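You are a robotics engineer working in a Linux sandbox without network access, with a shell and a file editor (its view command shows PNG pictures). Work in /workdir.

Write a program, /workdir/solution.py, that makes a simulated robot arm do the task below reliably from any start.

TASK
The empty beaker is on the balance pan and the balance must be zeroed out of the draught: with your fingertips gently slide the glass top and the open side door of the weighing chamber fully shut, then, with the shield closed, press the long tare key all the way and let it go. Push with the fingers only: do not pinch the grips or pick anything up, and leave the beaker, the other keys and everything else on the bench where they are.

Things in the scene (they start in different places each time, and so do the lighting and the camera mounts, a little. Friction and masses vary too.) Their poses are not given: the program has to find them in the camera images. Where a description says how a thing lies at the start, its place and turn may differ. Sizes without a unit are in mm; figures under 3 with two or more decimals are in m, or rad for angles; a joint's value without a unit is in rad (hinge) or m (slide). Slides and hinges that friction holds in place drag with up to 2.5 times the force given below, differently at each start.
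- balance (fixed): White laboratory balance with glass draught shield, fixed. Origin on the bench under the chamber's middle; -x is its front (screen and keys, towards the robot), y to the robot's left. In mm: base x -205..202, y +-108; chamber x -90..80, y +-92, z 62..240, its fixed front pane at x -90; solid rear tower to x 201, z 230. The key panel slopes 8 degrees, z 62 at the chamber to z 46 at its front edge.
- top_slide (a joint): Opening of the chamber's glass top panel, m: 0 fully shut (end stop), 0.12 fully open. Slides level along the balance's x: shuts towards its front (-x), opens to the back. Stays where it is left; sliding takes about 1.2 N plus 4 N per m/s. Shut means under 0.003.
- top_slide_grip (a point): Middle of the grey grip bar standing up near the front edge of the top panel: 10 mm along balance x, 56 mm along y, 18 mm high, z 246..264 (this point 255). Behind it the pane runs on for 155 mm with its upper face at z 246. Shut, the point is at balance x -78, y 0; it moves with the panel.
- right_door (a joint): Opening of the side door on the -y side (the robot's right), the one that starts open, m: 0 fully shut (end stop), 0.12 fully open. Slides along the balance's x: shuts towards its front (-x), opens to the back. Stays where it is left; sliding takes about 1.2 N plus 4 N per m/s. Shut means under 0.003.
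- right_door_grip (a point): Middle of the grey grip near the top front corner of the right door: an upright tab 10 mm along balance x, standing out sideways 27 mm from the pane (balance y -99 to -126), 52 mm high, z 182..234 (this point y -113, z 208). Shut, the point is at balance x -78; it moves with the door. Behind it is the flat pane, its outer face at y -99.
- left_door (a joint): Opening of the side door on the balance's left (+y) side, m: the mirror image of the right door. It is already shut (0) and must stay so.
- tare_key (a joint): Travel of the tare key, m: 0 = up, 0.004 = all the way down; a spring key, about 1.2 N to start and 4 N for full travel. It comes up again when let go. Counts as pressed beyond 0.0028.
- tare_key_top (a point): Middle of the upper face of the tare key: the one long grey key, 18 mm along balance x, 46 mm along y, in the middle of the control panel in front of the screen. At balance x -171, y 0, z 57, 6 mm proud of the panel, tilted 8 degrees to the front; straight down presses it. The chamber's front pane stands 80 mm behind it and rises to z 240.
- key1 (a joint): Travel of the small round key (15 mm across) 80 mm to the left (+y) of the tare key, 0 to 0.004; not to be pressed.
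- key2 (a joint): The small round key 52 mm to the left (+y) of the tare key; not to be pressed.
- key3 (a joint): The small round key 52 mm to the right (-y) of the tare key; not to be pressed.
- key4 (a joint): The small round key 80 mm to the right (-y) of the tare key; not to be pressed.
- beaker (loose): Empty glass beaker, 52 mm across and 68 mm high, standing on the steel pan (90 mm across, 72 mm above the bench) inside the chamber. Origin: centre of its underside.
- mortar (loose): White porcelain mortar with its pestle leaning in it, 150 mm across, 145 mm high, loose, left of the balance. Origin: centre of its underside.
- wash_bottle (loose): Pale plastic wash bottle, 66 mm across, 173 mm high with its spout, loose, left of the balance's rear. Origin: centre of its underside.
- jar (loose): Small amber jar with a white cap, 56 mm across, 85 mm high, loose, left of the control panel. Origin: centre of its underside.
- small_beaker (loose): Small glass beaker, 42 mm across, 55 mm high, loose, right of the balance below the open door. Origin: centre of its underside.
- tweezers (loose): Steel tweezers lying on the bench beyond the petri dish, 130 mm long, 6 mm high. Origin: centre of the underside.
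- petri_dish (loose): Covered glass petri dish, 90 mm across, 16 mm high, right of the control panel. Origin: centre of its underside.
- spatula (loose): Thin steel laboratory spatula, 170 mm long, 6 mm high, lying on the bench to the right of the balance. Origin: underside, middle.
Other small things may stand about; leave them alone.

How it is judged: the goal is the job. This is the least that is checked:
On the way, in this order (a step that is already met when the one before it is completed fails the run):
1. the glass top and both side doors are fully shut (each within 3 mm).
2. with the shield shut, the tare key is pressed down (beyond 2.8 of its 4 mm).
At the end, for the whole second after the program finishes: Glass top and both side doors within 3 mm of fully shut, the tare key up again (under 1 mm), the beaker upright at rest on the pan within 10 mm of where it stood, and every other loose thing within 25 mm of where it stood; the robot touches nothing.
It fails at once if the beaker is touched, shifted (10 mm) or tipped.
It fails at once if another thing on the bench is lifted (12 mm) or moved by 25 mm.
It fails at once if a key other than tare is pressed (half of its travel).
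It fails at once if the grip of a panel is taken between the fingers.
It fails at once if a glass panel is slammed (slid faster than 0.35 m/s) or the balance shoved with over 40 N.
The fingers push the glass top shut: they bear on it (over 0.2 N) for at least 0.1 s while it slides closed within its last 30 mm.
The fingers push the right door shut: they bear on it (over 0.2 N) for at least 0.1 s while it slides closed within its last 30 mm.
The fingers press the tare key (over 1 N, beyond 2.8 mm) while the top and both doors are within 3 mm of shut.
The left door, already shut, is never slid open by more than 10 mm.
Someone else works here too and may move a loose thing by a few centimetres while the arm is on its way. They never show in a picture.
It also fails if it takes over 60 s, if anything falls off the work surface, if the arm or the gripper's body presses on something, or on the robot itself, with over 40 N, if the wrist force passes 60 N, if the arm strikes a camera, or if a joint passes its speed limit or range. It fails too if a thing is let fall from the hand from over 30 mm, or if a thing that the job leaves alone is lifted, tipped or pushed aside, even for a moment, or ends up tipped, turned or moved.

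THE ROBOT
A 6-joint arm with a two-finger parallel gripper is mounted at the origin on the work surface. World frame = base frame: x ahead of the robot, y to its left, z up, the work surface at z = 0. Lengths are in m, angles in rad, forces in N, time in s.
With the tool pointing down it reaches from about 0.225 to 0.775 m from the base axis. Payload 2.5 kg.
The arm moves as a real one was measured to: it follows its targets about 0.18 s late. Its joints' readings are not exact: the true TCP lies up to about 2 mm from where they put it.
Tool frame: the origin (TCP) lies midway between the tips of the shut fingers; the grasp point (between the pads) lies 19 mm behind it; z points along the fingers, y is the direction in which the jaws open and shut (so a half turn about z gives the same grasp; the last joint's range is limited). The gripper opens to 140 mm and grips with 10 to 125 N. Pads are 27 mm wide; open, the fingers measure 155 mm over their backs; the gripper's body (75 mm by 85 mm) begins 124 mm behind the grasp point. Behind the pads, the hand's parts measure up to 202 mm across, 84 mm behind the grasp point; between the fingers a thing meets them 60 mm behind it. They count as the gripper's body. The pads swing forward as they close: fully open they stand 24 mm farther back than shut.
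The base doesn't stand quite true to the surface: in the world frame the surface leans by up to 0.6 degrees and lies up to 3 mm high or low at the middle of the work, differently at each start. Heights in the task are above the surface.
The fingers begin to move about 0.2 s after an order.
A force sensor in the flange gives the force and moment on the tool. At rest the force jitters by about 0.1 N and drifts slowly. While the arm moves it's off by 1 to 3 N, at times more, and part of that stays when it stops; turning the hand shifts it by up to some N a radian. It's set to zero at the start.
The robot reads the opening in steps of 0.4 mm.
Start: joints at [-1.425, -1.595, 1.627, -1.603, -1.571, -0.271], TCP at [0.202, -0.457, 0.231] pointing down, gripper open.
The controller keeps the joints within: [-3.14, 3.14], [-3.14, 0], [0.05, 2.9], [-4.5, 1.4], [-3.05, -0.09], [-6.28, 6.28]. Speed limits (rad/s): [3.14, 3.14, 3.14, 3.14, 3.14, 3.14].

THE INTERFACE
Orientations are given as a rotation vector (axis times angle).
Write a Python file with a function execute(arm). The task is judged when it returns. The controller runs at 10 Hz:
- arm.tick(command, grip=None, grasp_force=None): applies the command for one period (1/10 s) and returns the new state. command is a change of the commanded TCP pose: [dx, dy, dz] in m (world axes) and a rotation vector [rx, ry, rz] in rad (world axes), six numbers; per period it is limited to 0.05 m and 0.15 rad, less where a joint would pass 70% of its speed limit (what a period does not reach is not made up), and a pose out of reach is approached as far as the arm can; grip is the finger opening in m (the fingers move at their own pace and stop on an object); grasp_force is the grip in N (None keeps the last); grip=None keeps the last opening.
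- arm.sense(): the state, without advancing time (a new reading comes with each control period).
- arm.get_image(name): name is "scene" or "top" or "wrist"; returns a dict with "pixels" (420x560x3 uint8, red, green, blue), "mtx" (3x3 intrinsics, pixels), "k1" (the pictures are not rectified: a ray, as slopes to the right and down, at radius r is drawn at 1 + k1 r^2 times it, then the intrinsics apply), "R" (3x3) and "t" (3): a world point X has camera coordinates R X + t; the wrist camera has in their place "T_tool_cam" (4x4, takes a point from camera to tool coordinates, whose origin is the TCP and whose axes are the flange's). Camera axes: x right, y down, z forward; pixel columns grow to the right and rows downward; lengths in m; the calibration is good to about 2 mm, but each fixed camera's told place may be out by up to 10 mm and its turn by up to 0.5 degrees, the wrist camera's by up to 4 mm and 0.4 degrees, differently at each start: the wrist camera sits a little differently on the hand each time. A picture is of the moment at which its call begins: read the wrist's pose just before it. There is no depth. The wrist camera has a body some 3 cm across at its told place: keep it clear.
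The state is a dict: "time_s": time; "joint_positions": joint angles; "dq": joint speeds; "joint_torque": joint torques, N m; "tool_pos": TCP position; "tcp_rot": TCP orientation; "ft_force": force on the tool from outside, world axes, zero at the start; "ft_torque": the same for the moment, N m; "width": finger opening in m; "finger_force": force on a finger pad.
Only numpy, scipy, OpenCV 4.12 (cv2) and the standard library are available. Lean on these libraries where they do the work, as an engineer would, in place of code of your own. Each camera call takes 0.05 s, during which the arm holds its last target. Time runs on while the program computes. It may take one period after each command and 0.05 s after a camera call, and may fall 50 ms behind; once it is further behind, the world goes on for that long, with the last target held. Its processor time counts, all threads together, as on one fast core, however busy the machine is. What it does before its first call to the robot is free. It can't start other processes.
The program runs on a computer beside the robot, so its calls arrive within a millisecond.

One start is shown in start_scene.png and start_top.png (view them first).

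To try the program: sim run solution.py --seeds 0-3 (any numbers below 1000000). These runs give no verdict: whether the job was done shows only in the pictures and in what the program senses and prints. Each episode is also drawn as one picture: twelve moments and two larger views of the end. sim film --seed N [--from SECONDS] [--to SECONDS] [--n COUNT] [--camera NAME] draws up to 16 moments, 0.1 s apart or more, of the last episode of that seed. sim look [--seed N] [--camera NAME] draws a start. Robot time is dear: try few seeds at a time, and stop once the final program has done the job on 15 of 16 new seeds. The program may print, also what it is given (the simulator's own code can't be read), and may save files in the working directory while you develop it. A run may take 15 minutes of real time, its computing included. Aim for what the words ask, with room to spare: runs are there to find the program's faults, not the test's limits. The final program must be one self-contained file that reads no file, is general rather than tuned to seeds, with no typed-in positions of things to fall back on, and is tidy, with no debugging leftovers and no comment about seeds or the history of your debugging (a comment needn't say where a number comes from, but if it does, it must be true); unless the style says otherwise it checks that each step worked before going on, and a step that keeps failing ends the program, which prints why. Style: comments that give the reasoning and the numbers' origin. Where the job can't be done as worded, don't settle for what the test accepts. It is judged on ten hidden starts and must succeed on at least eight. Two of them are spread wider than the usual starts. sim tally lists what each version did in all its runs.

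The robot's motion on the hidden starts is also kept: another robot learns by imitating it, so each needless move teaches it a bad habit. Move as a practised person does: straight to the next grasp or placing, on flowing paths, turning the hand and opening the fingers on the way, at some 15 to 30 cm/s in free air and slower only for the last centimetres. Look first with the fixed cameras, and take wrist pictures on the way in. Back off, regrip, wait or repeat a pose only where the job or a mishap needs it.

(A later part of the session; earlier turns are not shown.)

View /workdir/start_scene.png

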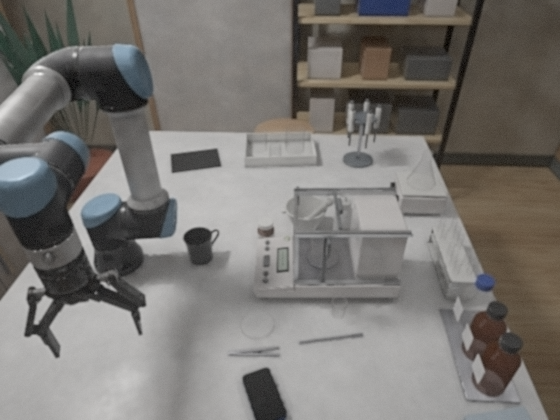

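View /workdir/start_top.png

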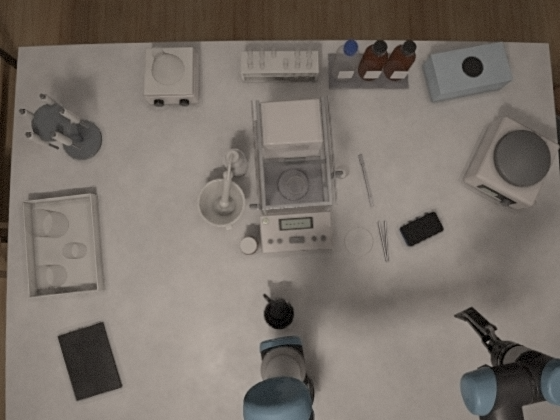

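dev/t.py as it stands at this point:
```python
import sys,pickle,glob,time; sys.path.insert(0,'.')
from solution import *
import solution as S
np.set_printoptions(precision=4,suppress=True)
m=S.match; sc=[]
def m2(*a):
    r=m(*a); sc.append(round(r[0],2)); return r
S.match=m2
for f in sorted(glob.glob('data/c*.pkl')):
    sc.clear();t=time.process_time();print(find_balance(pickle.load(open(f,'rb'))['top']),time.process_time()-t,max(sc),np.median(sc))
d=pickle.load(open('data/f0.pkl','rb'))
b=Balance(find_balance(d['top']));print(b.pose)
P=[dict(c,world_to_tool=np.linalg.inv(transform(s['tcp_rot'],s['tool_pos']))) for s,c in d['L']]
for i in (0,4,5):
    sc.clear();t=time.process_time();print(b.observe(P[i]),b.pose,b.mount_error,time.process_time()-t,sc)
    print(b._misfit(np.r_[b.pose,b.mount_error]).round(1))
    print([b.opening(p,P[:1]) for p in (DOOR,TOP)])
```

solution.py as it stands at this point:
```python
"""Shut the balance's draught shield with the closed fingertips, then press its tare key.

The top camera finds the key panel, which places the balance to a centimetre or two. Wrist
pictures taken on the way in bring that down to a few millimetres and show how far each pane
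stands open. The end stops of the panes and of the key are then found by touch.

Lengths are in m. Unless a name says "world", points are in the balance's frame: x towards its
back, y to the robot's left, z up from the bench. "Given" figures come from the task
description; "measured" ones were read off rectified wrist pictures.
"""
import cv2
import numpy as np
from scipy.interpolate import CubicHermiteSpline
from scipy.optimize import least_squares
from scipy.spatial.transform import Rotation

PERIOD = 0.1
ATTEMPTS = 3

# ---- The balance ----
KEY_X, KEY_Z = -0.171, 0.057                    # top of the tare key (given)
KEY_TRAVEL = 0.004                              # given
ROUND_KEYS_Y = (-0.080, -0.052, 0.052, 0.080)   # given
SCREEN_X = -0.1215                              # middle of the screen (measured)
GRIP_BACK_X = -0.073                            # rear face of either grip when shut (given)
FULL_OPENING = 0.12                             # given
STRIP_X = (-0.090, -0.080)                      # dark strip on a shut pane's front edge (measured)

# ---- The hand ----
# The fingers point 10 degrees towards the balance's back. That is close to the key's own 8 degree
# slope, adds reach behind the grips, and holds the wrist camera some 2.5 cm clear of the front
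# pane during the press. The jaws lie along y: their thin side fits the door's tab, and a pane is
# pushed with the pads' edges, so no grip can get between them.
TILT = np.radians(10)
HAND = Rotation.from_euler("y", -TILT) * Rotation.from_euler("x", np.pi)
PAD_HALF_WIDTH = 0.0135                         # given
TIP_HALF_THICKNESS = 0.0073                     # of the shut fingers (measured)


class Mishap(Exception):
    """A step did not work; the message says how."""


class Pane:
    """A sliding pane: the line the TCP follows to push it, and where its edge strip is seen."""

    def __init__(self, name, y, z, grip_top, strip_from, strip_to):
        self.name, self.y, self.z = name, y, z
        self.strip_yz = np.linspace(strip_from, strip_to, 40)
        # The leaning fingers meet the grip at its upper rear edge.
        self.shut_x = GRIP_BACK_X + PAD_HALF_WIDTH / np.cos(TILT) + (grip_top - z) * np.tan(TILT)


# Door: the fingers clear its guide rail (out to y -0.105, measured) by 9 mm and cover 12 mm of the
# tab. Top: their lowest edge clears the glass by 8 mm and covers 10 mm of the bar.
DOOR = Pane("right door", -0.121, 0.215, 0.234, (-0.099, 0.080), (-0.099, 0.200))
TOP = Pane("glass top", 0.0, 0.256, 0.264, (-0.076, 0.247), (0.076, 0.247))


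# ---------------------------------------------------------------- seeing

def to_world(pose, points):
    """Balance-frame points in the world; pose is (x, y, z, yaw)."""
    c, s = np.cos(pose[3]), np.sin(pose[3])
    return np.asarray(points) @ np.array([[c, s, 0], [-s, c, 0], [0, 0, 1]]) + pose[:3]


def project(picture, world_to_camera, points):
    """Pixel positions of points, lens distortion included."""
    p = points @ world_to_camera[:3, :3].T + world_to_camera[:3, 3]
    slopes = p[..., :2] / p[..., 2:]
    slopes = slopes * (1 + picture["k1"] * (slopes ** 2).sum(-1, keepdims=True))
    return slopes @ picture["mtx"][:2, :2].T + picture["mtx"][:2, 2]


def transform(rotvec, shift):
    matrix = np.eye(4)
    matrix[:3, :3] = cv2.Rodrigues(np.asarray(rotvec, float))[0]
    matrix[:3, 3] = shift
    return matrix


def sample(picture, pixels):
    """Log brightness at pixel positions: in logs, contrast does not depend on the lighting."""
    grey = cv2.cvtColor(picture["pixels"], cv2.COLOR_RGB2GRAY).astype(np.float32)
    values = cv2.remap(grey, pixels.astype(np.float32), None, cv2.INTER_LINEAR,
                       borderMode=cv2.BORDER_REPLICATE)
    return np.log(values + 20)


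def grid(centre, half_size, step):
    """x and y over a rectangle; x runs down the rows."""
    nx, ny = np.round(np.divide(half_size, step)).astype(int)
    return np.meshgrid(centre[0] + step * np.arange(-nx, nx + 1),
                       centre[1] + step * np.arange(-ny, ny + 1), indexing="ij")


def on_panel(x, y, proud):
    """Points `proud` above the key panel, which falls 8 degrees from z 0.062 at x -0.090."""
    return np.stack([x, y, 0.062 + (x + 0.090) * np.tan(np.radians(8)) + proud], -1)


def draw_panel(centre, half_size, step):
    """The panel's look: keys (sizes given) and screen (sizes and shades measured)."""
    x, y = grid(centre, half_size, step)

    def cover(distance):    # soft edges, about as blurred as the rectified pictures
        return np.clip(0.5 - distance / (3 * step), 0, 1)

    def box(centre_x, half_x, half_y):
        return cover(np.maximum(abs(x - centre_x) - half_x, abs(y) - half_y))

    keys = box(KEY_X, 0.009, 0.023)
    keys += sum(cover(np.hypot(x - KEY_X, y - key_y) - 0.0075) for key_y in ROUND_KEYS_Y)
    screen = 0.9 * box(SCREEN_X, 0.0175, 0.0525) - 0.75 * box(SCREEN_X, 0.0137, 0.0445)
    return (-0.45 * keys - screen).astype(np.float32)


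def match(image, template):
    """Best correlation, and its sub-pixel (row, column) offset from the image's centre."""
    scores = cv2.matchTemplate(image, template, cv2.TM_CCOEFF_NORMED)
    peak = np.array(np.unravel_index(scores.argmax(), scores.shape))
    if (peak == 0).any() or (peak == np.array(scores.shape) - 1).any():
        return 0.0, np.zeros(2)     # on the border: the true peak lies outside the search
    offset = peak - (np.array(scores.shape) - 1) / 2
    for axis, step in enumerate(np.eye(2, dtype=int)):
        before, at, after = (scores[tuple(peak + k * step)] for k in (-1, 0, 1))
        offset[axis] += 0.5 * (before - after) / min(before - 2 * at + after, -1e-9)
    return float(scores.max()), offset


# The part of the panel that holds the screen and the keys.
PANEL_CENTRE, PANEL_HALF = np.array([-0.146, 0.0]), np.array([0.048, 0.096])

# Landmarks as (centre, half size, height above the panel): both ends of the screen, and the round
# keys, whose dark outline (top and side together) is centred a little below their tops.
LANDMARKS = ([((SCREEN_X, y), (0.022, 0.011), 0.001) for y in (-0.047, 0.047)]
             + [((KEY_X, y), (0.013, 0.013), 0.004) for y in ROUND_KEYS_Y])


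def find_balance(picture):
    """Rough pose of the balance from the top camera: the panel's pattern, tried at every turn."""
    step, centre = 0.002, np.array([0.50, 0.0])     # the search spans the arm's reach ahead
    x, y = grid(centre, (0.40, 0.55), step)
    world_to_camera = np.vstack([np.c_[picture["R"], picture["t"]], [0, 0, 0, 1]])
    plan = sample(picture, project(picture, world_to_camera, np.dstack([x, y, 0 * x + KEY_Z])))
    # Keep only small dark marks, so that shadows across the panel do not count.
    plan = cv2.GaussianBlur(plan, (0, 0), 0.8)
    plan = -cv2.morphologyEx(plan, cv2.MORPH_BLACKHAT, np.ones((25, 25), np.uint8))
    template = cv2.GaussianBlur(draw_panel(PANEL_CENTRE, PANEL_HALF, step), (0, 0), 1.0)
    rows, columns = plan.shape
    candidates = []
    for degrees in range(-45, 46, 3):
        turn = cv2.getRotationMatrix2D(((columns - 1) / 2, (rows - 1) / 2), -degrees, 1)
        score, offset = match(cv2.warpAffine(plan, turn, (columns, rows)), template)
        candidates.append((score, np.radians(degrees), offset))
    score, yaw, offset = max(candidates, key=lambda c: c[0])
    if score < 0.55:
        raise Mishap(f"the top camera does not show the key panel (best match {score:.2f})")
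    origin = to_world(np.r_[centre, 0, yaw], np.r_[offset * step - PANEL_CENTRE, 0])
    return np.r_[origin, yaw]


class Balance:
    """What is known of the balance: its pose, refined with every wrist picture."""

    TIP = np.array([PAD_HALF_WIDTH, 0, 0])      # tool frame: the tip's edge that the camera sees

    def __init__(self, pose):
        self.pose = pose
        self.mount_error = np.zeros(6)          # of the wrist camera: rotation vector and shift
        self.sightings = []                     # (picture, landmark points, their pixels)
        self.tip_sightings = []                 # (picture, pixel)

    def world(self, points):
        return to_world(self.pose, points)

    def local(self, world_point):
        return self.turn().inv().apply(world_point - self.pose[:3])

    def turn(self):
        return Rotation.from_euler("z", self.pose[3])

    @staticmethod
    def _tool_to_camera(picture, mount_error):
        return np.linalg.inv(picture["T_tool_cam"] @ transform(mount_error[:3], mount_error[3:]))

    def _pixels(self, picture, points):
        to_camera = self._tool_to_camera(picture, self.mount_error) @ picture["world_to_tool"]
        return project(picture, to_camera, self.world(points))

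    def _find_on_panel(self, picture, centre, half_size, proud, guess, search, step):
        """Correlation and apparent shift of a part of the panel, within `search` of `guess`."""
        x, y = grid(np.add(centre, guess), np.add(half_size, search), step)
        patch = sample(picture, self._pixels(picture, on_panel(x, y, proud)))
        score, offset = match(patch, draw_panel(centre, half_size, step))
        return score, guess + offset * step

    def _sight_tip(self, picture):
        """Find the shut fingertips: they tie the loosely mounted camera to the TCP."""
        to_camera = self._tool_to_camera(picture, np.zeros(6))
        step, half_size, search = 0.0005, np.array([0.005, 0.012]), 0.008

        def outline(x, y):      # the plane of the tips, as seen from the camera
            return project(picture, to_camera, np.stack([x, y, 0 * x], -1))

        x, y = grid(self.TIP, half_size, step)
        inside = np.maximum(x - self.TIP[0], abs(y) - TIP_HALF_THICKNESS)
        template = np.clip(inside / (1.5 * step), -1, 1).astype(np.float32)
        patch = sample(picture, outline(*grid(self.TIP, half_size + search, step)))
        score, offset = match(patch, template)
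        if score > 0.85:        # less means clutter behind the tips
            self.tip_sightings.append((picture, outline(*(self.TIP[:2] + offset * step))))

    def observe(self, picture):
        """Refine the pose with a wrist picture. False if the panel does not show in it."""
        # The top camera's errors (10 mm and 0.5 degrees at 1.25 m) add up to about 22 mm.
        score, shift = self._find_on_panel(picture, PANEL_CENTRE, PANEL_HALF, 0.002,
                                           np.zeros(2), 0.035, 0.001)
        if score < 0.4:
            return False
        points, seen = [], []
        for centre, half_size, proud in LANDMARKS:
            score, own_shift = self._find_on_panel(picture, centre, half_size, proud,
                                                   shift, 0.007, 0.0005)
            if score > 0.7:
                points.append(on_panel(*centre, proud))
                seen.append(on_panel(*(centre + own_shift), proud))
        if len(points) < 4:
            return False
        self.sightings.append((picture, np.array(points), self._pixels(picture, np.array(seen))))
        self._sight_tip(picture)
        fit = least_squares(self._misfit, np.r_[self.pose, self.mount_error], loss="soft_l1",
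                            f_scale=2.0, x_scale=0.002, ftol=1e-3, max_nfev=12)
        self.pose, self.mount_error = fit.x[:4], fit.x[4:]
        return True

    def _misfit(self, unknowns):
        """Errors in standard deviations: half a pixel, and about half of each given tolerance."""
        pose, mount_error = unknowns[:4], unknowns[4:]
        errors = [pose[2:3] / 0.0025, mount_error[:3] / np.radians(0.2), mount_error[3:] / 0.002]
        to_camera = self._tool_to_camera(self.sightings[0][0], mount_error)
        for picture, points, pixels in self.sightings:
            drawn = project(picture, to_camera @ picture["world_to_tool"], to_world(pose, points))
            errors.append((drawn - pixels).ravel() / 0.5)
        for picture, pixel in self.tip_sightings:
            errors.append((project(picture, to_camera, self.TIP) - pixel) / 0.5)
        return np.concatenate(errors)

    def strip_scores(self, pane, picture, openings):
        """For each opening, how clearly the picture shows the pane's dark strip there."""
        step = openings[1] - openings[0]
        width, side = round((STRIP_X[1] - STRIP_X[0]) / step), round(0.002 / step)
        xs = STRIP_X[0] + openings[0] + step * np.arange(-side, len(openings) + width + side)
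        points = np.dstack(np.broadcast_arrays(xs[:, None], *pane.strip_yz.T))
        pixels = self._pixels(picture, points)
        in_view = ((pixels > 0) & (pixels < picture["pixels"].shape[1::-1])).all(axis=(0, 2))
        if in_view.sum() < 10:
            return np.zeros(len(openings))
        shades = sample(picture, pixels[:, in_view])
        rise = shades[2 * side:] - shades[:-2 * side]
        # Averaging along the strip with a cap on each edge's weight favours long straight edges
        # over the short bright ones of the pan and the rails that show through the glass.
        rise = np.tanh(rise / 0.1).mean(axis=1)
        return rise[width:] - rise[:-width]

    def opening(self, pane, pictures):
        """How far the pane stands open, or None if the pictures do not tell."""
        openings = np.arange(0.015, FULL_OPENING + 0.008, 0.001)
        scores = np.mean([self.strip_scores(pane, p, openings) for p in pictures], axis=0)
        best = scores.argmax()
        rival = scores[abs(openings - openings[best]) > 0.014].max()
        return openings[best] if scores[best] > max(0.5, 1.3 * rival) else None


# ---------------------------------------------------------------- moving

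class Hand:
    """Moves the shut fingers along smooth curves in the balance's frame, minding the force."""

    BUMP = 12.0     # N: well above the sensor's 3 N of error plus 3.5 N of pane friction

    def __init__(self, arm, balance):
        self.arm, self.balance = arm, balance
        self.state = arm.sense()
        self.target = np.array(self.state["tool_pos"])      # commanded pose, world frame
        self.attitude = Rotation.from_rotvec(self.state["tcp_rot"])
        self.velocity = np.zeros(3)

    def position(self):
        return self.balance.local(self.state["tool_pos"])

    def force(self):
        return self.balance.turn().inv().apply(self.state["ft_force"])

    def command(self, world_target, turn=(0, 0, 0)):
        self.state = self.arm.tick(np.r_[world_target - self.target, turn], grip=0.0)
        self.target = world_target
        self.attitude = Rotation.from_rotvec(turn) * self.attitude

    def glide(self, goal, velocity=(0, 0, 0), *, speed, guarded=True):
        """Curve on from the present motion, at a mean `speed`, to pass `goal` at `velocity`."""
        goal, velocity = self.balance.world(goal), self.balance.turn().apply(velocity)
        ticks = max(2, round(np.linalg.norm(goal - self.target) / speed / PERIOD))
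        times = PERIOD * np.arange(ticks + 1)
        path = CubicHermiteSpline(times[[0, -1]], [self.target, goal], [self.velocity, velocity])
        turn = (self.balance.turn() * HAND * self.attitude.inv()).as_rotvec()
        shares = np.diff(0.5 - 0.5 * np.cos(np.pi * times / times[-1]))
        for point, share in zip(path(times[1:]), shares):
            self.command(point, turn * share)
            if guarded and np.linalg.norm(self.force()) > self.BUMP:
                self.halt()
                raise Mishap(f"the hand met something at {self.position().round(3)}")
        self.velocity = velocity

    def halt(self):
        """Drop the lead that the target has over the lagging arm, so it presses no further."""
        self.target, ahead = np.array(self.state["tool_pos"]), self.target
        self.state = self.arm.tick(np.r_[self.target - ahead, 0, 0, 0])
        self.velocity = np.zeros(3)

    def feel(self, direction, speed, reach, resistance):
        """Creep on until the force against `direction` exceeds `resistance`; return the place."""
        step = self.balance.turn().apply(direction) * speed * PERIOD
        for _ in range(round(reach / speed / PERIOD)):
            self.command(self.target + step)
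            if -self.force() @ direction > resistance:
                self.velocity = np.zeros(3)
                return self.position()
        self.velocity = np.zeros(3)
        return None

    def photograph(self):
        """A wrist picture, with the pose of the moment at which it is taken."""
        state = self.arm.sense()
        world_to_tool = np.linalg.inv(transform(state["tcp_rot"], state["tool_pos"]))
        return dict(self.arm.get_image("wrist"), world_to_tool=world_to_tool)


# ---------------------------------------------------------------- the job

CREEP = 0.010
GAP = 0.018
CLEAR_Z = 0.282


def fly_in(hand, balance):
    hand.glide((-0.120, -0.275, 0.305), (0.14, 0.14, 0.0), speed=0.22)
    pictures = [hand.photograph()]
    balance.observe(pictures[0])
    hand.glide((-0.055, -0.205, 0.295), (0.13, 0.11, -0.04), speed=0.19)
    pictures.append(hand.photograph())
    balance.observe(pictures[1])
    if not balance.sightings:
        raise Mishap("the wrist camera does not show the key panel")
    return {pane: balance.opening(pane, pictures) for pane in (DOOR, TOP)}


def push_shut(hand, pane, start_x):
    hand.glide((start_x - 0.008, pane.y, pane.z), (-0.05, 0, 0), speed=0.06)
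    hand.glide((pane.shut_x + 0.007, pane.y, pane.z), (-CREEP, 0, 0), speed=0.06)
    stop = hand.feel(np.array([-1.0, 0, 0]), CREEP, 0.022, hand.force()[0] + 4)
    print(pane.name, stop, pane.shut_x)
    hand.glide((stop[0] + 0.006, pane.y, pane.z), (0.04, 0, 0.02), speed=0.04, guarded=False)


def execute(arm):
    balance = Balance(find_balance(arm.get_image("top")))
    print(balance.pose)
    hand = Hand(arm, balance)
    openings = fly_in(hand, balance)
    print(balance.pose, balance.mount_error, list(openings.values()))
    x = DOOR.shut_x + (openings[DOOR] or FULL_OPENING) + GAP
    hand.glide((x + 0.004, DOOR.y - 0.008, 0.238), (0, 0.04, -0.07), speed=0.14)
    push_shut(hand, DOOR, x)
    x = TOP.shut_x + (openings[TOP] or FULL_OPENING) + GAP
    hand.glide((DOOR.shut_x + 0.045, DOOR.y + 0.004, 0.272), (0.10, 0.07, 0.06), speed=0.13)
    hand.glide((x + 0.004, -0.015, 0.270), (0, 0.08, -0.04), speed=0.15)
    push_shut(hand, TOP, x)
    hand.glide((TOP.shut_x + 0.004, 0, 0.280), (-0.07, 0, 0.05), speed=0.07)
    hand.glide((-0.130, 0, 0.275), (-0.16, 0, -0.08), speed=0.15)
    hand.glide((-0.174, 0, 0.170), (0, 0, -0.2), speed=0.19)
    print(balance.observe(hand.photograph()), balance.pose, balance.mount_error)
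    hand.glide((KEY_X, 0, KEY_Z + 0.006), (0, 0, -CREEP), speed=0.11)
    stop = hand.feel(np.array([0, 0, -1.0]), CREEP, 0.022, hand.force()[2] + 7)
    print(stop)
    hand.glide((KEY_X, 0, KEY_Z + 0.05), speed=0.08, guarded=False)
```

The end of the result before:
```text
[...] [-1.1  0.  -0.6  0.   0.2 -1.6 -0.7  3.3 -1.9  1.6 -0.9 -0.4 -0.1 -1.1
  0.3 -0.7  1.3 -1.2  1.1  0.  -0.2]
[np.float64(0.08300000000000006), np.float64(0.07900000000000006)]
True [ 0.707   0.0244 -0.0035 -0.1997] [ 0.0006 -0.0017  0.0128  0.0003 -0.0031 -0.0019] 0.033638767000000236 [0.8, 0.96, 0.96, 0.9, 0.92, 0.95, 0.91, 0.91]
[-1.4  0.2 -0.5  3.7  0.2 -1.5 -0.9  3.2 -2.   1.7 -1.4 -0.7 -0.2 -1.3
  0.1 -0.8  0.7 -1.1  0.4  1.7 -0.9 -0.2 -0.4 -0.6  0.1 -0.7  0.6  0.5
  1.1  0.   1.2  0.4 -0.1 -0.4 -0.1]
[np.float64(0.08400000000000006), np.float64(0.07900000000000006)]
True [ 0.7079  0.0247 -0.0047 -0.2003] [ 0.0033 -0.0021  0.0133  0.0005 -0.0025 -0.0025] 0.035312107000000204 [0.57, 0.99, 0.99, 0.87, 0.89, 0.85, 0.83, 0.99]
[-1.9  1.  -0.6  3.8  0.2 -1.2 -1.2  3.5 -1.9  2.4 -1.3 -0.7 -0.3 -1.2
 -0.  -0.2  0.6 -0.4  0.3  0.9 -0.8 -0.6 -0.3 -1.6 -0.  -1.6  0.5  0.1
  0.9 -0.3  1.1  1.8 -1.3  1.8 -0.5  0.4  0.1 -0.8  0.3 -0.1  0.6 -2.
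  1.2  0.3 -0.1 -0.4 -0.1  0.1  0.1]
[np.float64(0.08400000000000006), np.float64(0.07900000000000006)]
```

```bash
cd /workdir; python3 - <<'E'
s=open('solution.py').read()
s=s.replace('''np.ones((25, 25), np.uint8))
''','''np.ones((25, 25), np.uint8))
    # A little noise keeps the correlation defined where the plan is blank, off the picture's edge.
    plan += np.random.default_rng(0).normal(0, 0.02, plan.shape)
''')
s=s.replace('''        points, seen = [], []
        for centre, half_size, proud in LANDMARKS:
            score, own_shift = self._find_on_panel(picture, centre, half_size, proud,
                                                   shift, 0.007, 0.0005)
            if score > 0.7:
                points.append(on_panel(*centre, proud))
                seen.append(on_panel(*(centre + own_shift), proud))
        if len(points) < 4:
            return False
        self.sightings.append((picture, np.array(points), self._pixels(picture, np.array(seen))))
''','''        points, seen = [], []
        for centre, half_size, proud in SCREEN_ENDS + ROUND_KEYS:
            score, own_shift = self._find_on_panel(picture, centre, half_size, proud,
                                                   shift, 0.007, 0.0005)
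            if score > 0.7:
                points.append(on_panel(*centre, proud))
                seen.append(on_panel(*(centre + own_shift), proud))
            elif centre[0] == SCREEN_X:
                return False
        if len(points) < 4:
            return False
        self.sightings.append((picture, np.array(points), self._pixels(picture, np.array(seen))))
''')
s=s.replace('''LANDMARKS = ([((SCREEN_X, y), (0.022, 0.011), 0.001) for y in (-0.047, 0.047)]
             + [((KEY_X, y), (0.013, 0.013), 0.004) for y in ROUND_KEYS_Y])''','''SCREEN_ENDS = [((SCREEN_X, y), (0.022, 0.011), 0.001) for y in (-0.047, 0.047)]
ROUND_KEYS = [((KEY_X, y), (0.013, 0.013), 0.004) for y in ROUND_KEYS_Y]''')
s=s.replace('''            errors.append((drawn - pixels).ravel() / 0.5)
''','''            screen, keys = np.split(drawn - pixels, [len(SCREEN_ENDS)])
            # Their shadows displace all keys alike by up to 3 mm, so they count only for turn
            # and distance; the flat screen gives the place.
            errors += [screen.ravel() / 0.5, (keys - keys.mean(axis=0)).ravel() / 0.5]
''')
open('solution.py','w').write(s)
E
python3 dev/t.py
```

```text
[ 0.6515 -0.0499  0.     -0.2618] 0.27113183899999993 0.95 0.43
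[ 1.1213 -0.1164  0.      0.576 ] 0.26814311999999996 1.0 0.42
[ 1.1197 -0.084   0.      0.576 ] 0.25884605800000005 0.94 0.47
[ 0.7158  0.0279  0.     -0.2094] 0.248438025 0.96 0.44
[ 1.1186  0.0104  0.     -0.6283] 0.26716465300000003 1.0 0.46
[ 1.1172 -0.0535  0.      0.6807] 0.25385393700000014 0.94 0.45
[ 1.1211 -0.0297  0.      0.6807] 0.26363458900000003 0.94 0.48
[ 1.1258 -0.0028  0.      0.6807] 0.27062377699999995 1.0 0.43
[ 1.1338 -0.1098  0.      0.5236]
False [ 1.1338 -0.1098  0.      0.5236] [0. 0. 0. 0. 0. 0.] 0.008407814999999985 [0.0]
Traceback (most recent call last):
  File "/workdir/dev/t.py", line 16, in <module>
    print(b._misfit(np.r_[b.pose,b.mount_error]).round(1))
          ~~~~~~~~~^^^^^^^^^^^^^^^^^^^^^^^^^^^^^
  File "/workdir/solution.py", line 246, in _misfit
    to_camera = self._tool_to_camera(self.sightings[0][0], mount_error)
                                     ~~~~~~~~~~~~~~^^^
IndexError: list index out of range
```

```bash
cd /workdir; python3 - <<'E'
s=open('solution.py').read()
s=s.replace('''    # A little noise keeps the correlation defined where the plan is blank, off the picture's edge.
    plan += np.random.default_rng(0).normal(0, 0.02, plan.shape)
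''','''    # A little noise keeps the correlation defined in the blank corners of the turned plan.
    dither = np.random.default_rng(0).normal(0, 0.02, plan.shape).astype(np.float32)
''').replace("(columns, rows)), template)","(columns, rows)) + dither, template)")
open('solution.py','w').write(s)
E
python3 dev/t.py
```

```text
[ 0.6515 -0.0499  0.     -0.2618] 0.280995538 0.94 0.43
[0.6505 0.2267 0.     0.2094] 0.2916723940000001 0.94 0.41
[0.6833 0.0199 0.     0.0524] 0.296133878 0.92 0.46
[ 0.7157  0.0279  0.     -0.2094] 0.281527117 0.96 0.43
[ 0.6831  0.1081  0.     -0.2094] 0.290371543 0.93 0.44
[ 0.6241  0.1736  0.     -0.1047] 0.26069922300000004 0.93 0.44
[ 0.5709  0.2119  0.     -0.1047] 0.2736928609999998 0.89 0.45
[ 0.6074 -0.1132  0.     -0.0524] 0.2582768980000001 0.92 0.42
[ 0.7157  0.0279  0.     -0.2094]
True [ 0.7033  0.0272 -0.0024 -0.1909] [ 0.0014 -0.0019  0.      0.0004 -0.0029 -0.0013] 0.04380286499999997 [0.87, 0.96, 0.96, 0.85, 0.83, 0.82, 0.82, 0.99]
[-0.9  0.4 -0.5  0.   0.2 -1.4 -0.7  0.9 -0.1 -0.9  0.1  0.6 -0.1 -0.2
  0.1  0.   0.2 -0.4 -0.2  0.  -0.2]
[np.float64(0.08600000000000006), np.float64(0.08000000000000006)]
True [ 0.7063  0.0252 -0.0021 -0.2013] [ 0.002  -0.0015  0.0099  0.0002 -0.0028 -0.0012] 0.03742550499999986 [0.81, 0.96, 0.96, 0.91, 0.92, 0.95, 0.91, 0.91]
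[-0.8  0.6 -0.4  2.8  0.1 -1.4 -0.6  1.1 -0.9 -0.9 -0.8  0.7 -0.  -0.1
  0.1 -0.   0.2 -0.6 -0.3  1.1  0.8 -1.4  0.8  0.  -0.2 -0.2  0.2  0.4
  0.  -0.2  0.   0.4 -0.1 -0.4 -0.1]
[np.float64(0.08500000000000006), np.float64(0.07900000000000006)]
True [ 0.7075  0.0253 -0.0041 -0.2019] [ 0.0049 -0.0003  0.0111  0.     -0.0021 -0.0022] 0.03667456099999988 [0.56, 0.99, 0.99, 0.87, 0.89, 0.86, 0.83, 0.99]
[-1.6  1.4 -0.1  3.2  0.  -1.1 -1.1  1.4 -1.1 -0.1 -1.   0.3 -0.1 -0.3
  0.1  0.2  0.2 -0.2 -0.2 -0.4  0.5 -2.1  0.6 -0.6 -0.3 -0.6  0.1  0.8
  0.1  0.4  0.1  0.6  0.1 -0.1  0.3  1.5  0.1  0.   0.2  0.2 -0.4 -1.7
  0.1  0.3 -0.1 -0.4 -0.1  0.1  0.1]
[np.float64(0.08500000000000006), np.float64(0.07900000000000006)]
```

```bash
cd /workdir; cat > dev/run.sh <<'E'
cd /workdir; cat solution.py dev/rec_tail.py > dev/rec.py; sim run dev/rec.py --seeds $1
E
cat > dev/log.py <<'E'
import sys,pickle,numpy as np; sys.path.insert(0,'.')
from solution import *
np.set_printoptions(precision=1,suppress=True,floatmode='fixed')
d=pickle.load(open(f'data/r_{sys.argv[1]}.pkl','rb'));b=Balance(d['pose'])
c=d['pics'][0][1]['tool_pos'].copy();prev=c.copy();t0=0
for k,s in d['log']:
    c=c+k[:3];print('%.2f'%s['time_s'],b.local(c)*1e3,b.local(s['tool_pos'])*1e3,'v%4.0f'%(np.linalg.norm(s['tool_pos']-prev)/(s['time_s']-t0)*1e3),b.turn().inv().apply(s['ft_force']),round(s['finger_force'],1),round(s['width'],4));prev=s['tool_pos'];t0=s['time_s']
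E
sh dev/run.sh 2; python3 dev/log.py $(ls -t data | head -1 | sed 's/r_//;s/.pkl//')
```

```text
seed 2: ran (16.43 s, 0.13 s of it while the program computed)
  peaks (forces smoothed over 0.04 s; joint_speed as a share of its limit): {'wrist_N': 19.69, 'joint_speed': 0.2}
  printed:
    [ 0.7157  0.0279  0.     -0.2094]
    [ 0.7026  0.0265 -0.0011 -0.2027] [ 0.002  -0.0015  0.004  -0.0003 -0.0011 -0.0008] [np.float64(0.08500000000000006), np.float64(0.08000000000000006)]
    right door [-0.0526 -0.1209  0.2153] -0.0559415281060816
    glass top [-0.0543 -0.      0.2563] -0.057881124893874716
    True [ 0.7041  0.0252 -0.0028 -0.2024] [ 0.0024  0.0017  0.011  -0.0002 -0.     -0.0017]
    [-0.1705  0.      0.0553]
    tag 49290
seed 2 drawn, picture: /workdir/pics/film_10_2.png
1 run
0.28 [-392.8 -571.7  234.6] [-394.3 -573.3  234.0] v   1 [-0.4 -0.2 -0.4] 0.0 0.1402
0.38 [-388.3 -566.7  236.3] [-393.4 -572.3  234.3] v  14 [-0.4 -0.6 -0.3] 0.0 0.1402
0.48 [-381.1 -558.6  238.9] [-390.5 -569.1  235.4] v  44 [-0.1 -0.4 -0.7] 0.0 0.1176
0.58 [-371.4 -547.9  242.4] [-385.2 -563.3  237.3] v  81 [ 0.3 -0.4 -0.3] 0.0 0.0927
0.68 [-359.5 -534.8  246.6] [-377.3 -554.7  240.1] v 120 [ 0.1 -0.2  0.1] 0.0 0.0677
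0.78 [-345.7 -519.6  251.4] [-367.1 -543.6  243.8] v 155 [-0.8 -1.4  0.0] 0.0 0.0428
0.88 [-330.3 -502.6  256.6] [-354.8 -530.3  248.1] v 187 [ 0.8 -0.4  0.3] 0.0 0.0178
0.98 [-313.5 -484.2  262.2] [-340.7 -514.9  252.9] v 214 [-0.4 -0.3  1.0] 0.0 0.0
1.08 [-295.5 -464.5  268.0] [-325.0 -497.8  258.2] v 238 [ 0.2 -1.1 -0.1] 0.0 0.0
1.18 [-276.7 -444.0  273.8] [-307.9 -479.4  263.7] v 257 [-1.0 -1.0 -0.6] 0.0 0.0
1.28 [-257.2 -422.9  279.5] [-289.8 -459.7  269.4] v 273 [-0.0 -1.3  0.1] 0.0 0.0
1.38 [-237.4 -401.5  285.1] [-270.9 -439.3  275.2] v 284 [ 0.1  0.3 -1.2] 0.0 0.0
1.48 [-217.6 -380.1  290.3] [-251.6 -418.4  280.8] v 291 [ 0.5  0.1 -1.1] 0.0 0.0
1.58 [-197.8 -359.0  295.1] [-231.9 -397.2  286.2] v 294 [-0.7  1.0  0.1] 0.0 0.0
1.68 [-178.6 -338.6  299.3] [-212.2 -376.1  291.3] v 293 [-0.4  0.4 -0.5] 0.0 0.0
1.78 [-160.0 -319.1  302.8] [-192.8 -355.4  296.0] v 288 [-0.4  1.2 -0.6] 0.0 0.0
1.88 [-142.4 -300.8  305.5] [-173.9 -335.3  300.0] v 279 [-0.3  0.9  1.0] 0.0 0.0
1.98 [-126.0 -284.1  307.2] [-155.8 -316.2  303.2] v 265 [-0.7  1.3 -0.0] 0.0 0.0
2.08 [-111.0 -269.2  307.8] [-138.7 -298.4  305.6] v 248 [-0.3  1.0  0.2] 0.0 0.0
2.23 [ -98.4 -255.3  307.3] [-118.0 -276.9  307.2] v 199 [-1.1  1.6 -0.2] 0.0 0.0
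2.33 [ -88.0 -241.5  305.8] [-107.0 -264.9  307.3] v 163 [-0.2  0.8  0.2] 0.0 0.0
2.43 [ -78.4 -228.2  303.4] [ -96.1 -252.0  306.5] v 169 [-1.0  0.6 -0.3] 0.0 0.0
2.53 [ -68.4 -215.6  300.4] [ -85.9 -238.7  304.9] v 168 [-0.6  1.2  0.1] 0.0 0.0
2.63 [ -56.7 -204.0  296.6] [ -75.7 -225.8  302.4] v 166 [0.1 0.2 0.4] 0.0 0.0
2.78 [ -43.2 -193.3  292.4] [ -61.4 -209.7  298.1] v 146 [-0.7  1.1 -0.6] 0.0 0.0
2.88 [ -29.0 -183.3  287.8] [ -51.2 -200.7  295.2] v 139 [-1.6  1.3 -0.1] 0.0 0.0
2.98 [ -14.7 -174.0  282.8] [ -38.7 -191.1  291.3] v 162 [-0.4  0.6  0.1] 0.0 0.0
3.08 [  -0.7 -165.3  277.5] [ -25.1 -181.6  286.7] v 172 [-0.0  0.8  0.2] 0.0 0.0
3.18 [  12.6 -157.3  271.9] [ -11.2 -172.5  281.7] v 173 [0.0 0.5 0.8] 0.0 0.0
3.28 [  24.5 -150.0  265.9] [   2.4 -164.0  276.3] v 169 [ 0.1  0.9 -0.3] 0.0 0.0
3.38 [  34.6 -143.4  259.7] [  15.0 -156.2  270.5] v 159 [0.0 0.7 0.4] 0.0 0.0
3.48 [  42.5 -137.6  253.2] [  26.2 -149.0  264.5] v 146 [-0.4  0.7  0.5] 0.0 0.0
3.58 [  47.6 -132.4  246.5] [  35.5 -142.5  258.1] v 130 [0.3 0.7 1.2] 0.0 0.0
3.68 [  49.4 -128.1  239.6] [  42.4 -136.8  251.5] v 111 [-0.0 -0.2  0.7] 0.0 0.0
3.78 [  48.9 -124.7  232.8] [  46.5 -131.8  244.7] v  93 [-0.6  1.5  0.8] 0.0 0.0
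3.88 [  47.5 -122.4  226.5] [  48.1 -127.7  237.9] v  82 [-0.2  1.2  0.7] 0.0 0.0
3.98 [  45.2 -120.9  221.4] [  47.9 -124.6  231.4] v  72 [0.3 1.4 0.1] 0.0 0.0
4.08 [  41.8 -120.2  217.9] [  46.4 -122.5  225.7] v  63 [0.5 0.6 0.4] 0.0 0.0
4.18 [  37.4 -120.0  216.6] [  43.8 -121.2  221.2] v  53 [-1.0  0.7  0.8] 0.0 0.0
4.28 [  32.0 -120.0  216.6] [  40.2 -120.5  218.5] v  46 [0.9 1.4 0.4] 0.0 0.0
4.38 [  25.8 -120.0  216.6] [  35.5 -120.2  217.3] v  48 [0.7 1.0 0.5] 0.0 0.0
4.48 [  19.1 -120.0  216.6] [  30.1 -120.1  216.9] v  55 [-0.0  1.2  0.3] 0.0 0.0
4.58 [  12.0 -120.0  216.6] [  24.1 -120.1  216.8] v  59 [3.0 1.3 0.2] 1.5 0.0
4.68 [   4.6 -120.0  216.6] [  17.4 -120.1  216.8] v  67 [3.1 0.3 0.4] 1.5 0.0
4.78 [  -3.0 -120.0  216.6] [  10.3 -120.1  216.8] v  71 [ 3.5  1.2 -0.6] 1.5 0.0
4.88 [ -10.5 -120.0  216.6] [   3.0 -120.0  216.8] v  74 [4.0 0.9 0.0] 1.5 0.0
4.98 [ -17.7 -120.0  216.6] [  -4.5 -120.0  216.8] v  74 [ 3.2  1.1 -1.5] 1.4 0.0
5.08 [ -24.7 -120.0  216.6] [ -11.8 -120.0  216.8] v  74 [ 3.4  1.3 -1.3] 1.4 0.0
5.18 [ -31.2 -120.0  216.6] [ -19.0 -120.0  216.8] v  71 [ 3.0  1.1 -1.1] 1.4 -0.0
5.28 [ -37.0 -120.0  216.6] [ -25.7 -120.0  216.8] v  68 [ 2.7  1.4 -0.4] 1.4 -0.0
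5.38 [ -42.0 -120.0  216.6] [ -32.0 -120.0  216.8] v  62 [ 2.3  1.5 -1.2] 1.4 -0.0
5.48 [ -46.0 -120.0  216.6] [ -37.5 -120.0  216.8] v  55 [ 2.4  1.8 -0.7] 1.4 -0.0
5.58 [ -49.0 -120.0  216.6] [ -42.2 -120.0  216.8] v  47 [ 1.8  1.9 -0.1] 1.4 -0.0
5.68 [ -50.6 -120.0  216.6] [ -45.9 -119.9  216.8] v  37 [ 3.0  1.0 -0.5] 1.4 -0.0
5.78 [ -51.6 -120.0  216.6] [ -48.5 -120.0  216.9] v  26 [2.6 1.6 0.7] 1.4 -0.0
5.88 [ -52.6 -120.0  216.6] [ -50.2 -120.0  216.8] v  17 [2.9 1.1 0.4] 1.4 -0.0
5.98 [ -53.6 -120.0  216.6] [ -51.4 -120.0  216.8] v  13 [2.5 1.5 0.5] 1.4 -0.0
6.08 [ -54.6 -120.0  216.6] [ -52.5 -119.9  216.8] v  11 [2.5 1.7 0.1] 1.4 -0.0
6.18 [ -55.6 -120.0  216.6] [ -53.6 -120.0  216.8] v  10 [2.6 2.0 0.3] 1.4 -0.0
6.28 [ -56.6 -120.0  216.6] [ -54.3 -119.9  216.9] v   7 [10.2  1.6 -3.4] 4.6 -0.0
6.38 [ -53.5 -120.0  216.1] [ -54.4 -119.9  216.9] v   2 [15.4  1.5 -5.3] 6.9 -0.0
6.48 [ -48.3 -120.0  216.6] [ -53.8 -119.9  216.7] v   6 [1.0 1.4 1.4] 0.7 -0.0
6.58 [ -43.6 -120.7  222.9] [ -51.2 -120.0  216.8] v  26 [-0.2  0.8 -0.8] 0.0 -0.0
6.68 [ -37.6 -122.0  235.3] [ -46.9 -120.4  220.2] v  54 [-0.6  1.0 -1.6] 0.0 -0.0
6.78 [ -30.5 -122.5  250.2] [ -41.6 -121.2  228.4] v  98 [-0.0  0.7 -1.0] 0.0 -0.0
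6.88 [ -22.1 -120.9  264.2] [ -35.1 -121.9  240.4] v 137 [0.3 1.0 0.3] 0.0 -0.0
6.98 [ -12.6 -116.0  273.6] [ -27.5 -121.3  253.7] v 153 [-0.0  0.2  0.9] 0.0 -0.0
7.08 [  -2.6 -107.2  278.6] [ -18.8 -118.4  265.2] v 146 [-0.9  0.4  0.6] 0.0 -0.0
7.18 [  7.2 -95.2 281.6] [  -9.5 -112.3  273.2] v 137 [-1.0  0.2  1.0] 0.0 -0.0
7.28 [ 16.5 -81.2 282.8] [   0.1 -103.0  278.3] v 143 [-0.7 -0.2  1.2] 0.0 -0.0
7.38 [ 24.9 -66.0 282.6] [  9.6 -91.0 281.1] v 155 [-0.3  0.5  0.2] 0.0 -0.0
7.48 [ 32.1 -50.8 281.2] [ 18.5 -77.1 282.2] v 165 [-0.5  0.5 -0.1] 0.0 -0.0
7.58 [ 37.6 -36.4 278.7] [ 26.4 -62.4 281.8] v 167 [0.5 0.7 1.0] 0.0 -0.0
7.68 [ 41.2 -23.8 275.4] [ 32.9 -47.8 280.1] v 161 [-0.0 -0.1  0.6] 0.0 -0.0
7.78 [ 42.5 -14.0 271.6] [ 37.8 -34.3 277.5] v 146 [-1.1  1.0 -0.2] 0.0 -0.0
7.88 [ 41.5  -7.2 267.2] [ 40.5 -22.8 274.2] v 123 [-0.4  0.1  0.3] 0.0 -0.0
7.98 [ 39.0  -2.5 262.6] [ 41.2 -13.8 270.2] v  99 [0.1 0.9 0.7] 0.0 -0.0
8.08 [ 35.2   0.1 259.1] [ 40.0  -7.3 265.9] v  79 [-0.5  1.5  1.0] 0.0 -0.0
8.18 [ 30.5   1.0 257.6] [ 37.3  -3.0 262.0] v  64 [0.0 0.6 0.2] 0.0 -0.0
8.28 [ 25.0   1.0 257.6] [ 33.5  -0.6 259.4] v  52 [-0.1  0.8  0.1] 0.0 -0.0
8.38 [ 18.8   1.0 257.6] [ 28.7   0.4 258.3] v  50 [0.2 0.9 0.5] 0.0 -0.0
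8.48 [ 11.9   1.0 257.6] [ 23.1   0.8 257.9] v  56 [0.9 0.6 0.2] 0.0 -0.0
8.58 [  4.6   1.0 257.6] [ 17.1   0.8 257.8] v  60 [ 2.6  0.4 -1.2] 1.3 0.0
8.68 [ -2.9   1.0 257.6] [ 10.2   0.8 257.8] v  68 [ 2.9  0.9 -0.1] 1.3 0.0
8.78 [-10.5   1.0 257.6] [  3.0   0.9 257.8] v  73 [ 3.1  0.3 -0.6] 1.3 0.0
8.88 [-18.0   1.0 257.6] [ -4.5   0.9 257.8] v  75 [ 2.8  0.9 -0.5] 1.3 0.0
8.98 [-25.3   1.0 257.6] [-12.0   0.9 257.8] v  75 [2.7 0.7 0.1] 1.3 0.0
9.08 [-32.0   1.0 257.6] [-19.4   0.9 257.8] v  73 [ 2.8  1.1 -0.6] 1.3 0.0
9.18 [-38.1   1.0 257.6] [-26.4   0.9 257.8] v  70 [ 2.8  0.6 -0.9] 1.3 0.0
9.28 [-43.4   1.0 257.6] [-32.9   0.9 257.8] v  65 [ 3.0  0.4 -0.5] 1.2 0.0
9.38 [-47.7   1.0 257.6] [-38.7   1.0 257.8] v  58 [ 1.6  0.9 -0.0] 1.2 0.0
9.48 [-50.8   1.0 257.6] [-43.7   1.0 257.8] v  50 [ 1.8  1.0 -0.3] 1.2 0.0
9.58 [-52.5   1.0 257.6] [-47.6   1.0 257.8] v  39 [ 2.3  1.0 -0.4] 1.2 -0.0
9.68 [-53.5   1.0 257.6] [-50.3   1.0 257.8] v  27 [2.7 1.3 0.1] 1.2 -0.0
9.78 [-54.5   1.0 257.6] [-52.1   1.0 257.8] v  18 [2.1 1.2 0.5] 1.2 -0.0
9.88 [-55.5   1.0 257.6] [-53.4   1.0 257.8] v  13 [ 2.3  1.4 -0.1] 1.2 -0.0
9.98 [-56.5   1.0 257.6] [-54.4   1.0 257.8] v  11 [2.3 0.9 0.2] 1.2 -0.0
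10.08 [-57.5   1.0 257.6] [-55.5   1.0 257.8] v  10 [2.5 1.2 0.3] 1.2 -0.0
10.18 [-58.5   1.0 257.6] [-55.9   1.0 257.9] v   5 [12.1  1.4 -4.1] 5.6 -0.0
10.28 [-55.2   1.0 257.1] [-56.1   0.9 257.9] v   2 [16.6  2.4 -5.6] 7.7 -0.0
10.38 [-49.9   1.0 257.6] [-55.5   0.9 257.8] v   7 [2.2 1.4 1.5] 1.5 -0.0
10.48 [-47.2   1.0 261.6] [-53.0   1.0 257.7] v  24 [-0.7  0.6 -0.9] 0.0 -0.0
10.58 [-47.2   1.0 268.1] [-49.9   1.0 259.8] v  37 [ 0.3  0.5 -0.5] 0.0 -0.0
10.68 [-50.0   1.0 275.4] [-48.4   1.0 264.2] v  47 [ 0.2  1.6 -0.7] 0.0 -0.0
10.78 [-55.5   1.0 281.6] [-49.2   1.0 270.3] v  62 [ 0.1  0.9 -0.2] 0.0 -0.0
10.88 [-65.4   1.0 285.6] [-52.8   1.0 276.6] v  72 [-0.1  0.2 -0.1] 0.0 -0.0
10.98 [-79.7   1.0 287.3] [-59.9   0.9 281.7] v  87 [0.8 0.9 0.3] 0.0 -0.0
11.08 [-96.7   1.0 286.6] [-70.8   1.0 285.0] v 115 [0.6 0.8 1.0] 0.0 -0.0
11.18 [-114.6    1.0  283.1] [-85.2   1.0 286.1] v 144 [0.3 0.6 0.6] 0.0 -0.0
11.28 [-131.7    1.0  276.6] [-101.6    1.0  284.7] v 164 [-0.9  1.4  1.5] 0.0 -0.0
11.38 [-146.0    1.0  266.1] [-118.4    1.1  280.5] v 173 [-0.2 -0.1  0.3] 0.0 -0.0
11.48 [-157.3    1.0  251.2] [-133.9    1.1  272.6] v 173 [-0.3  0.8  0.8] 0.0 -0.0
11.58 [-165.7    1.0  233.1] [-147.0    1.1  260.9] v 176 [ 0.1  1.0 -0.4] 0.0 -0.0
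11.68 [-171.4    1.0  213.1] [-157.3    1.1  245.4] v 186 [-0.6  0.6  0.5] 0.0 -0.0
11.78 [-174.6    1.0  192.2] [-165.0    1.1  227.3] v 197 [-0.3  0.7  1.4] 0.0 -0.0
11.88 [-175.7    1.0  171.6] [-170.2    1.1  207.5] v 205 [-0.1  0.2  0.4] 0.0 -0.0
12.03 [-175.5    1.0  152.5] [-174.1    1.1  180.7] v 181 [0.2 0.6 0.4] 0.0 -0.0
12.13 [-175.2    0.9  135.1] [-174.6    1.1  165.0] v 157 [-0.1  1.3 -0.2] 0.0 -0.0
12.23 [-174.6    0.8  119.4] [-174.7    1.0  148.1] v 169 [1.0 0.7 0.6] 0.0 -0.0
12.33 [-174.0    0.7  105.6] [-174.5    0.9  131.7] v 163 [0.4 1.2 0.4] 0.0 -0.0
12.43 [-173.3    0.5   93.6] [-174.1    0.8  116.8] v 150 [-0.5  0.8  0.1] 0.0 -0.0
12.53 [-172.6    0.4   83.5] [-173.5    0.6  103.5] v 133 [-0.4  0.6 -0.1] 0.0 -0.0
12.63 [-172.0    0.2   75.3] [-173.0    0.5   92.0] v 115 [-0.5 -0.1  0.6] 0.0 -0.0
12.73 [-171.5    0.1   69.2] [-172.4    0.3   82.4] v  96 [0.5 1.0 0.0] 0.0 -0.0
12.83 [-171.1    0.0   65.1] [-171.9    0.2   74.8] v  76 [-0.8  1.0  0.9] 0.0 -0.0
12.93 [-171.0    0.0   63.0] [-171.5    0.1   69.2] v  56 [-0.2  0.3  0.2] 0.0 -0.0
13.03 [-171.0    0.0   62.0] [-171.2    0.0   65.5] v  36 [-0.0  1.2 -0.6] 0.0 -0.0
13.13 [-171.0    0.0   61.0] [-171.1    0.0   63.4] v  22 [-0.4  0.8  0.3] 0.0 -0.0
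13.23 [-171.0    0.0   60.0] [-171.0   -0.0   62.0] v  14 [-0.7  0.9  0.3] 0.0 -0.0
13.33 [-171.0    0.0   59.0] [-171.0    0.0   60.8] v  11 [-0.5  0.7  0.5] 0.0 -0.0
13.43 [-171.0    0.0   58.0] [-171.0   -0.0   59.8] v  10 [-0.6  0.3  0.4] 0.0 -0.0
13.53 [-171.0    0.0   57.0] [-170.9    0.0   58.9] v   9 [-1.0  0.9  2.0] 0.8 0.0
13.63 [-171.0    0.0   56.0] [-170.8    0.0   58.0] v   9 [0.3 1.0 2.8] 1.1 0.0
13.73 [-171.0    0.0   55.0] [-170.7    0.0   57.1] v   9 [0.3 1.2 3.1] 1.4 0.0
13.83 [-171.0    0.0   54.0] [-170.6    0.0   56.2] v   9 [0.9 0.9 3.8] 1.7 0.0
13.93 [-171.0    0.0   53.0] [-170.5    0.0   55.3] v   8 [-2.3  0.6 10.9] 5.7 0.0
14.03 [-171.0    0.0   56.0] [-170.4    0.0   55.1] v   3 [-8.1 -0.1 18.8] 10.3 0.0
14.13 [-171.0    0.0   63.7] [-170.6    0.0   55.9] v   9 [1.0 1.2 3.2] 1.8 0.0
14.23 [-171.0    0.0   74.3] [-171.0   -0.0   60.0] v  41 [-0.6  1.2 -1.1] 0.0 0.0
14.33 [-171.0    0.0   85.7] [-171.0   -0.0   67.7] v  77 [-0.1  1.7 -0.6] 0.0 0.0
14.43 [-171.0    0.0   96.3] [-170.9    0.0   77.7] v 100 [-0.6  0.5 -0.7] 0.0 0.0
14.53 [-171.0    0.0  104.0] [-170.8    0.0   88.1] v 104 [-1.0  0.8 -0.6] 0.0 0.0
14.63 [-171.0    0.0  107.0] [-170.8    0.0   97.0] v  90 [-0.1  1.1  0.7] 0.0 0.0
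```

View /workdir/pics/film_10_2.png

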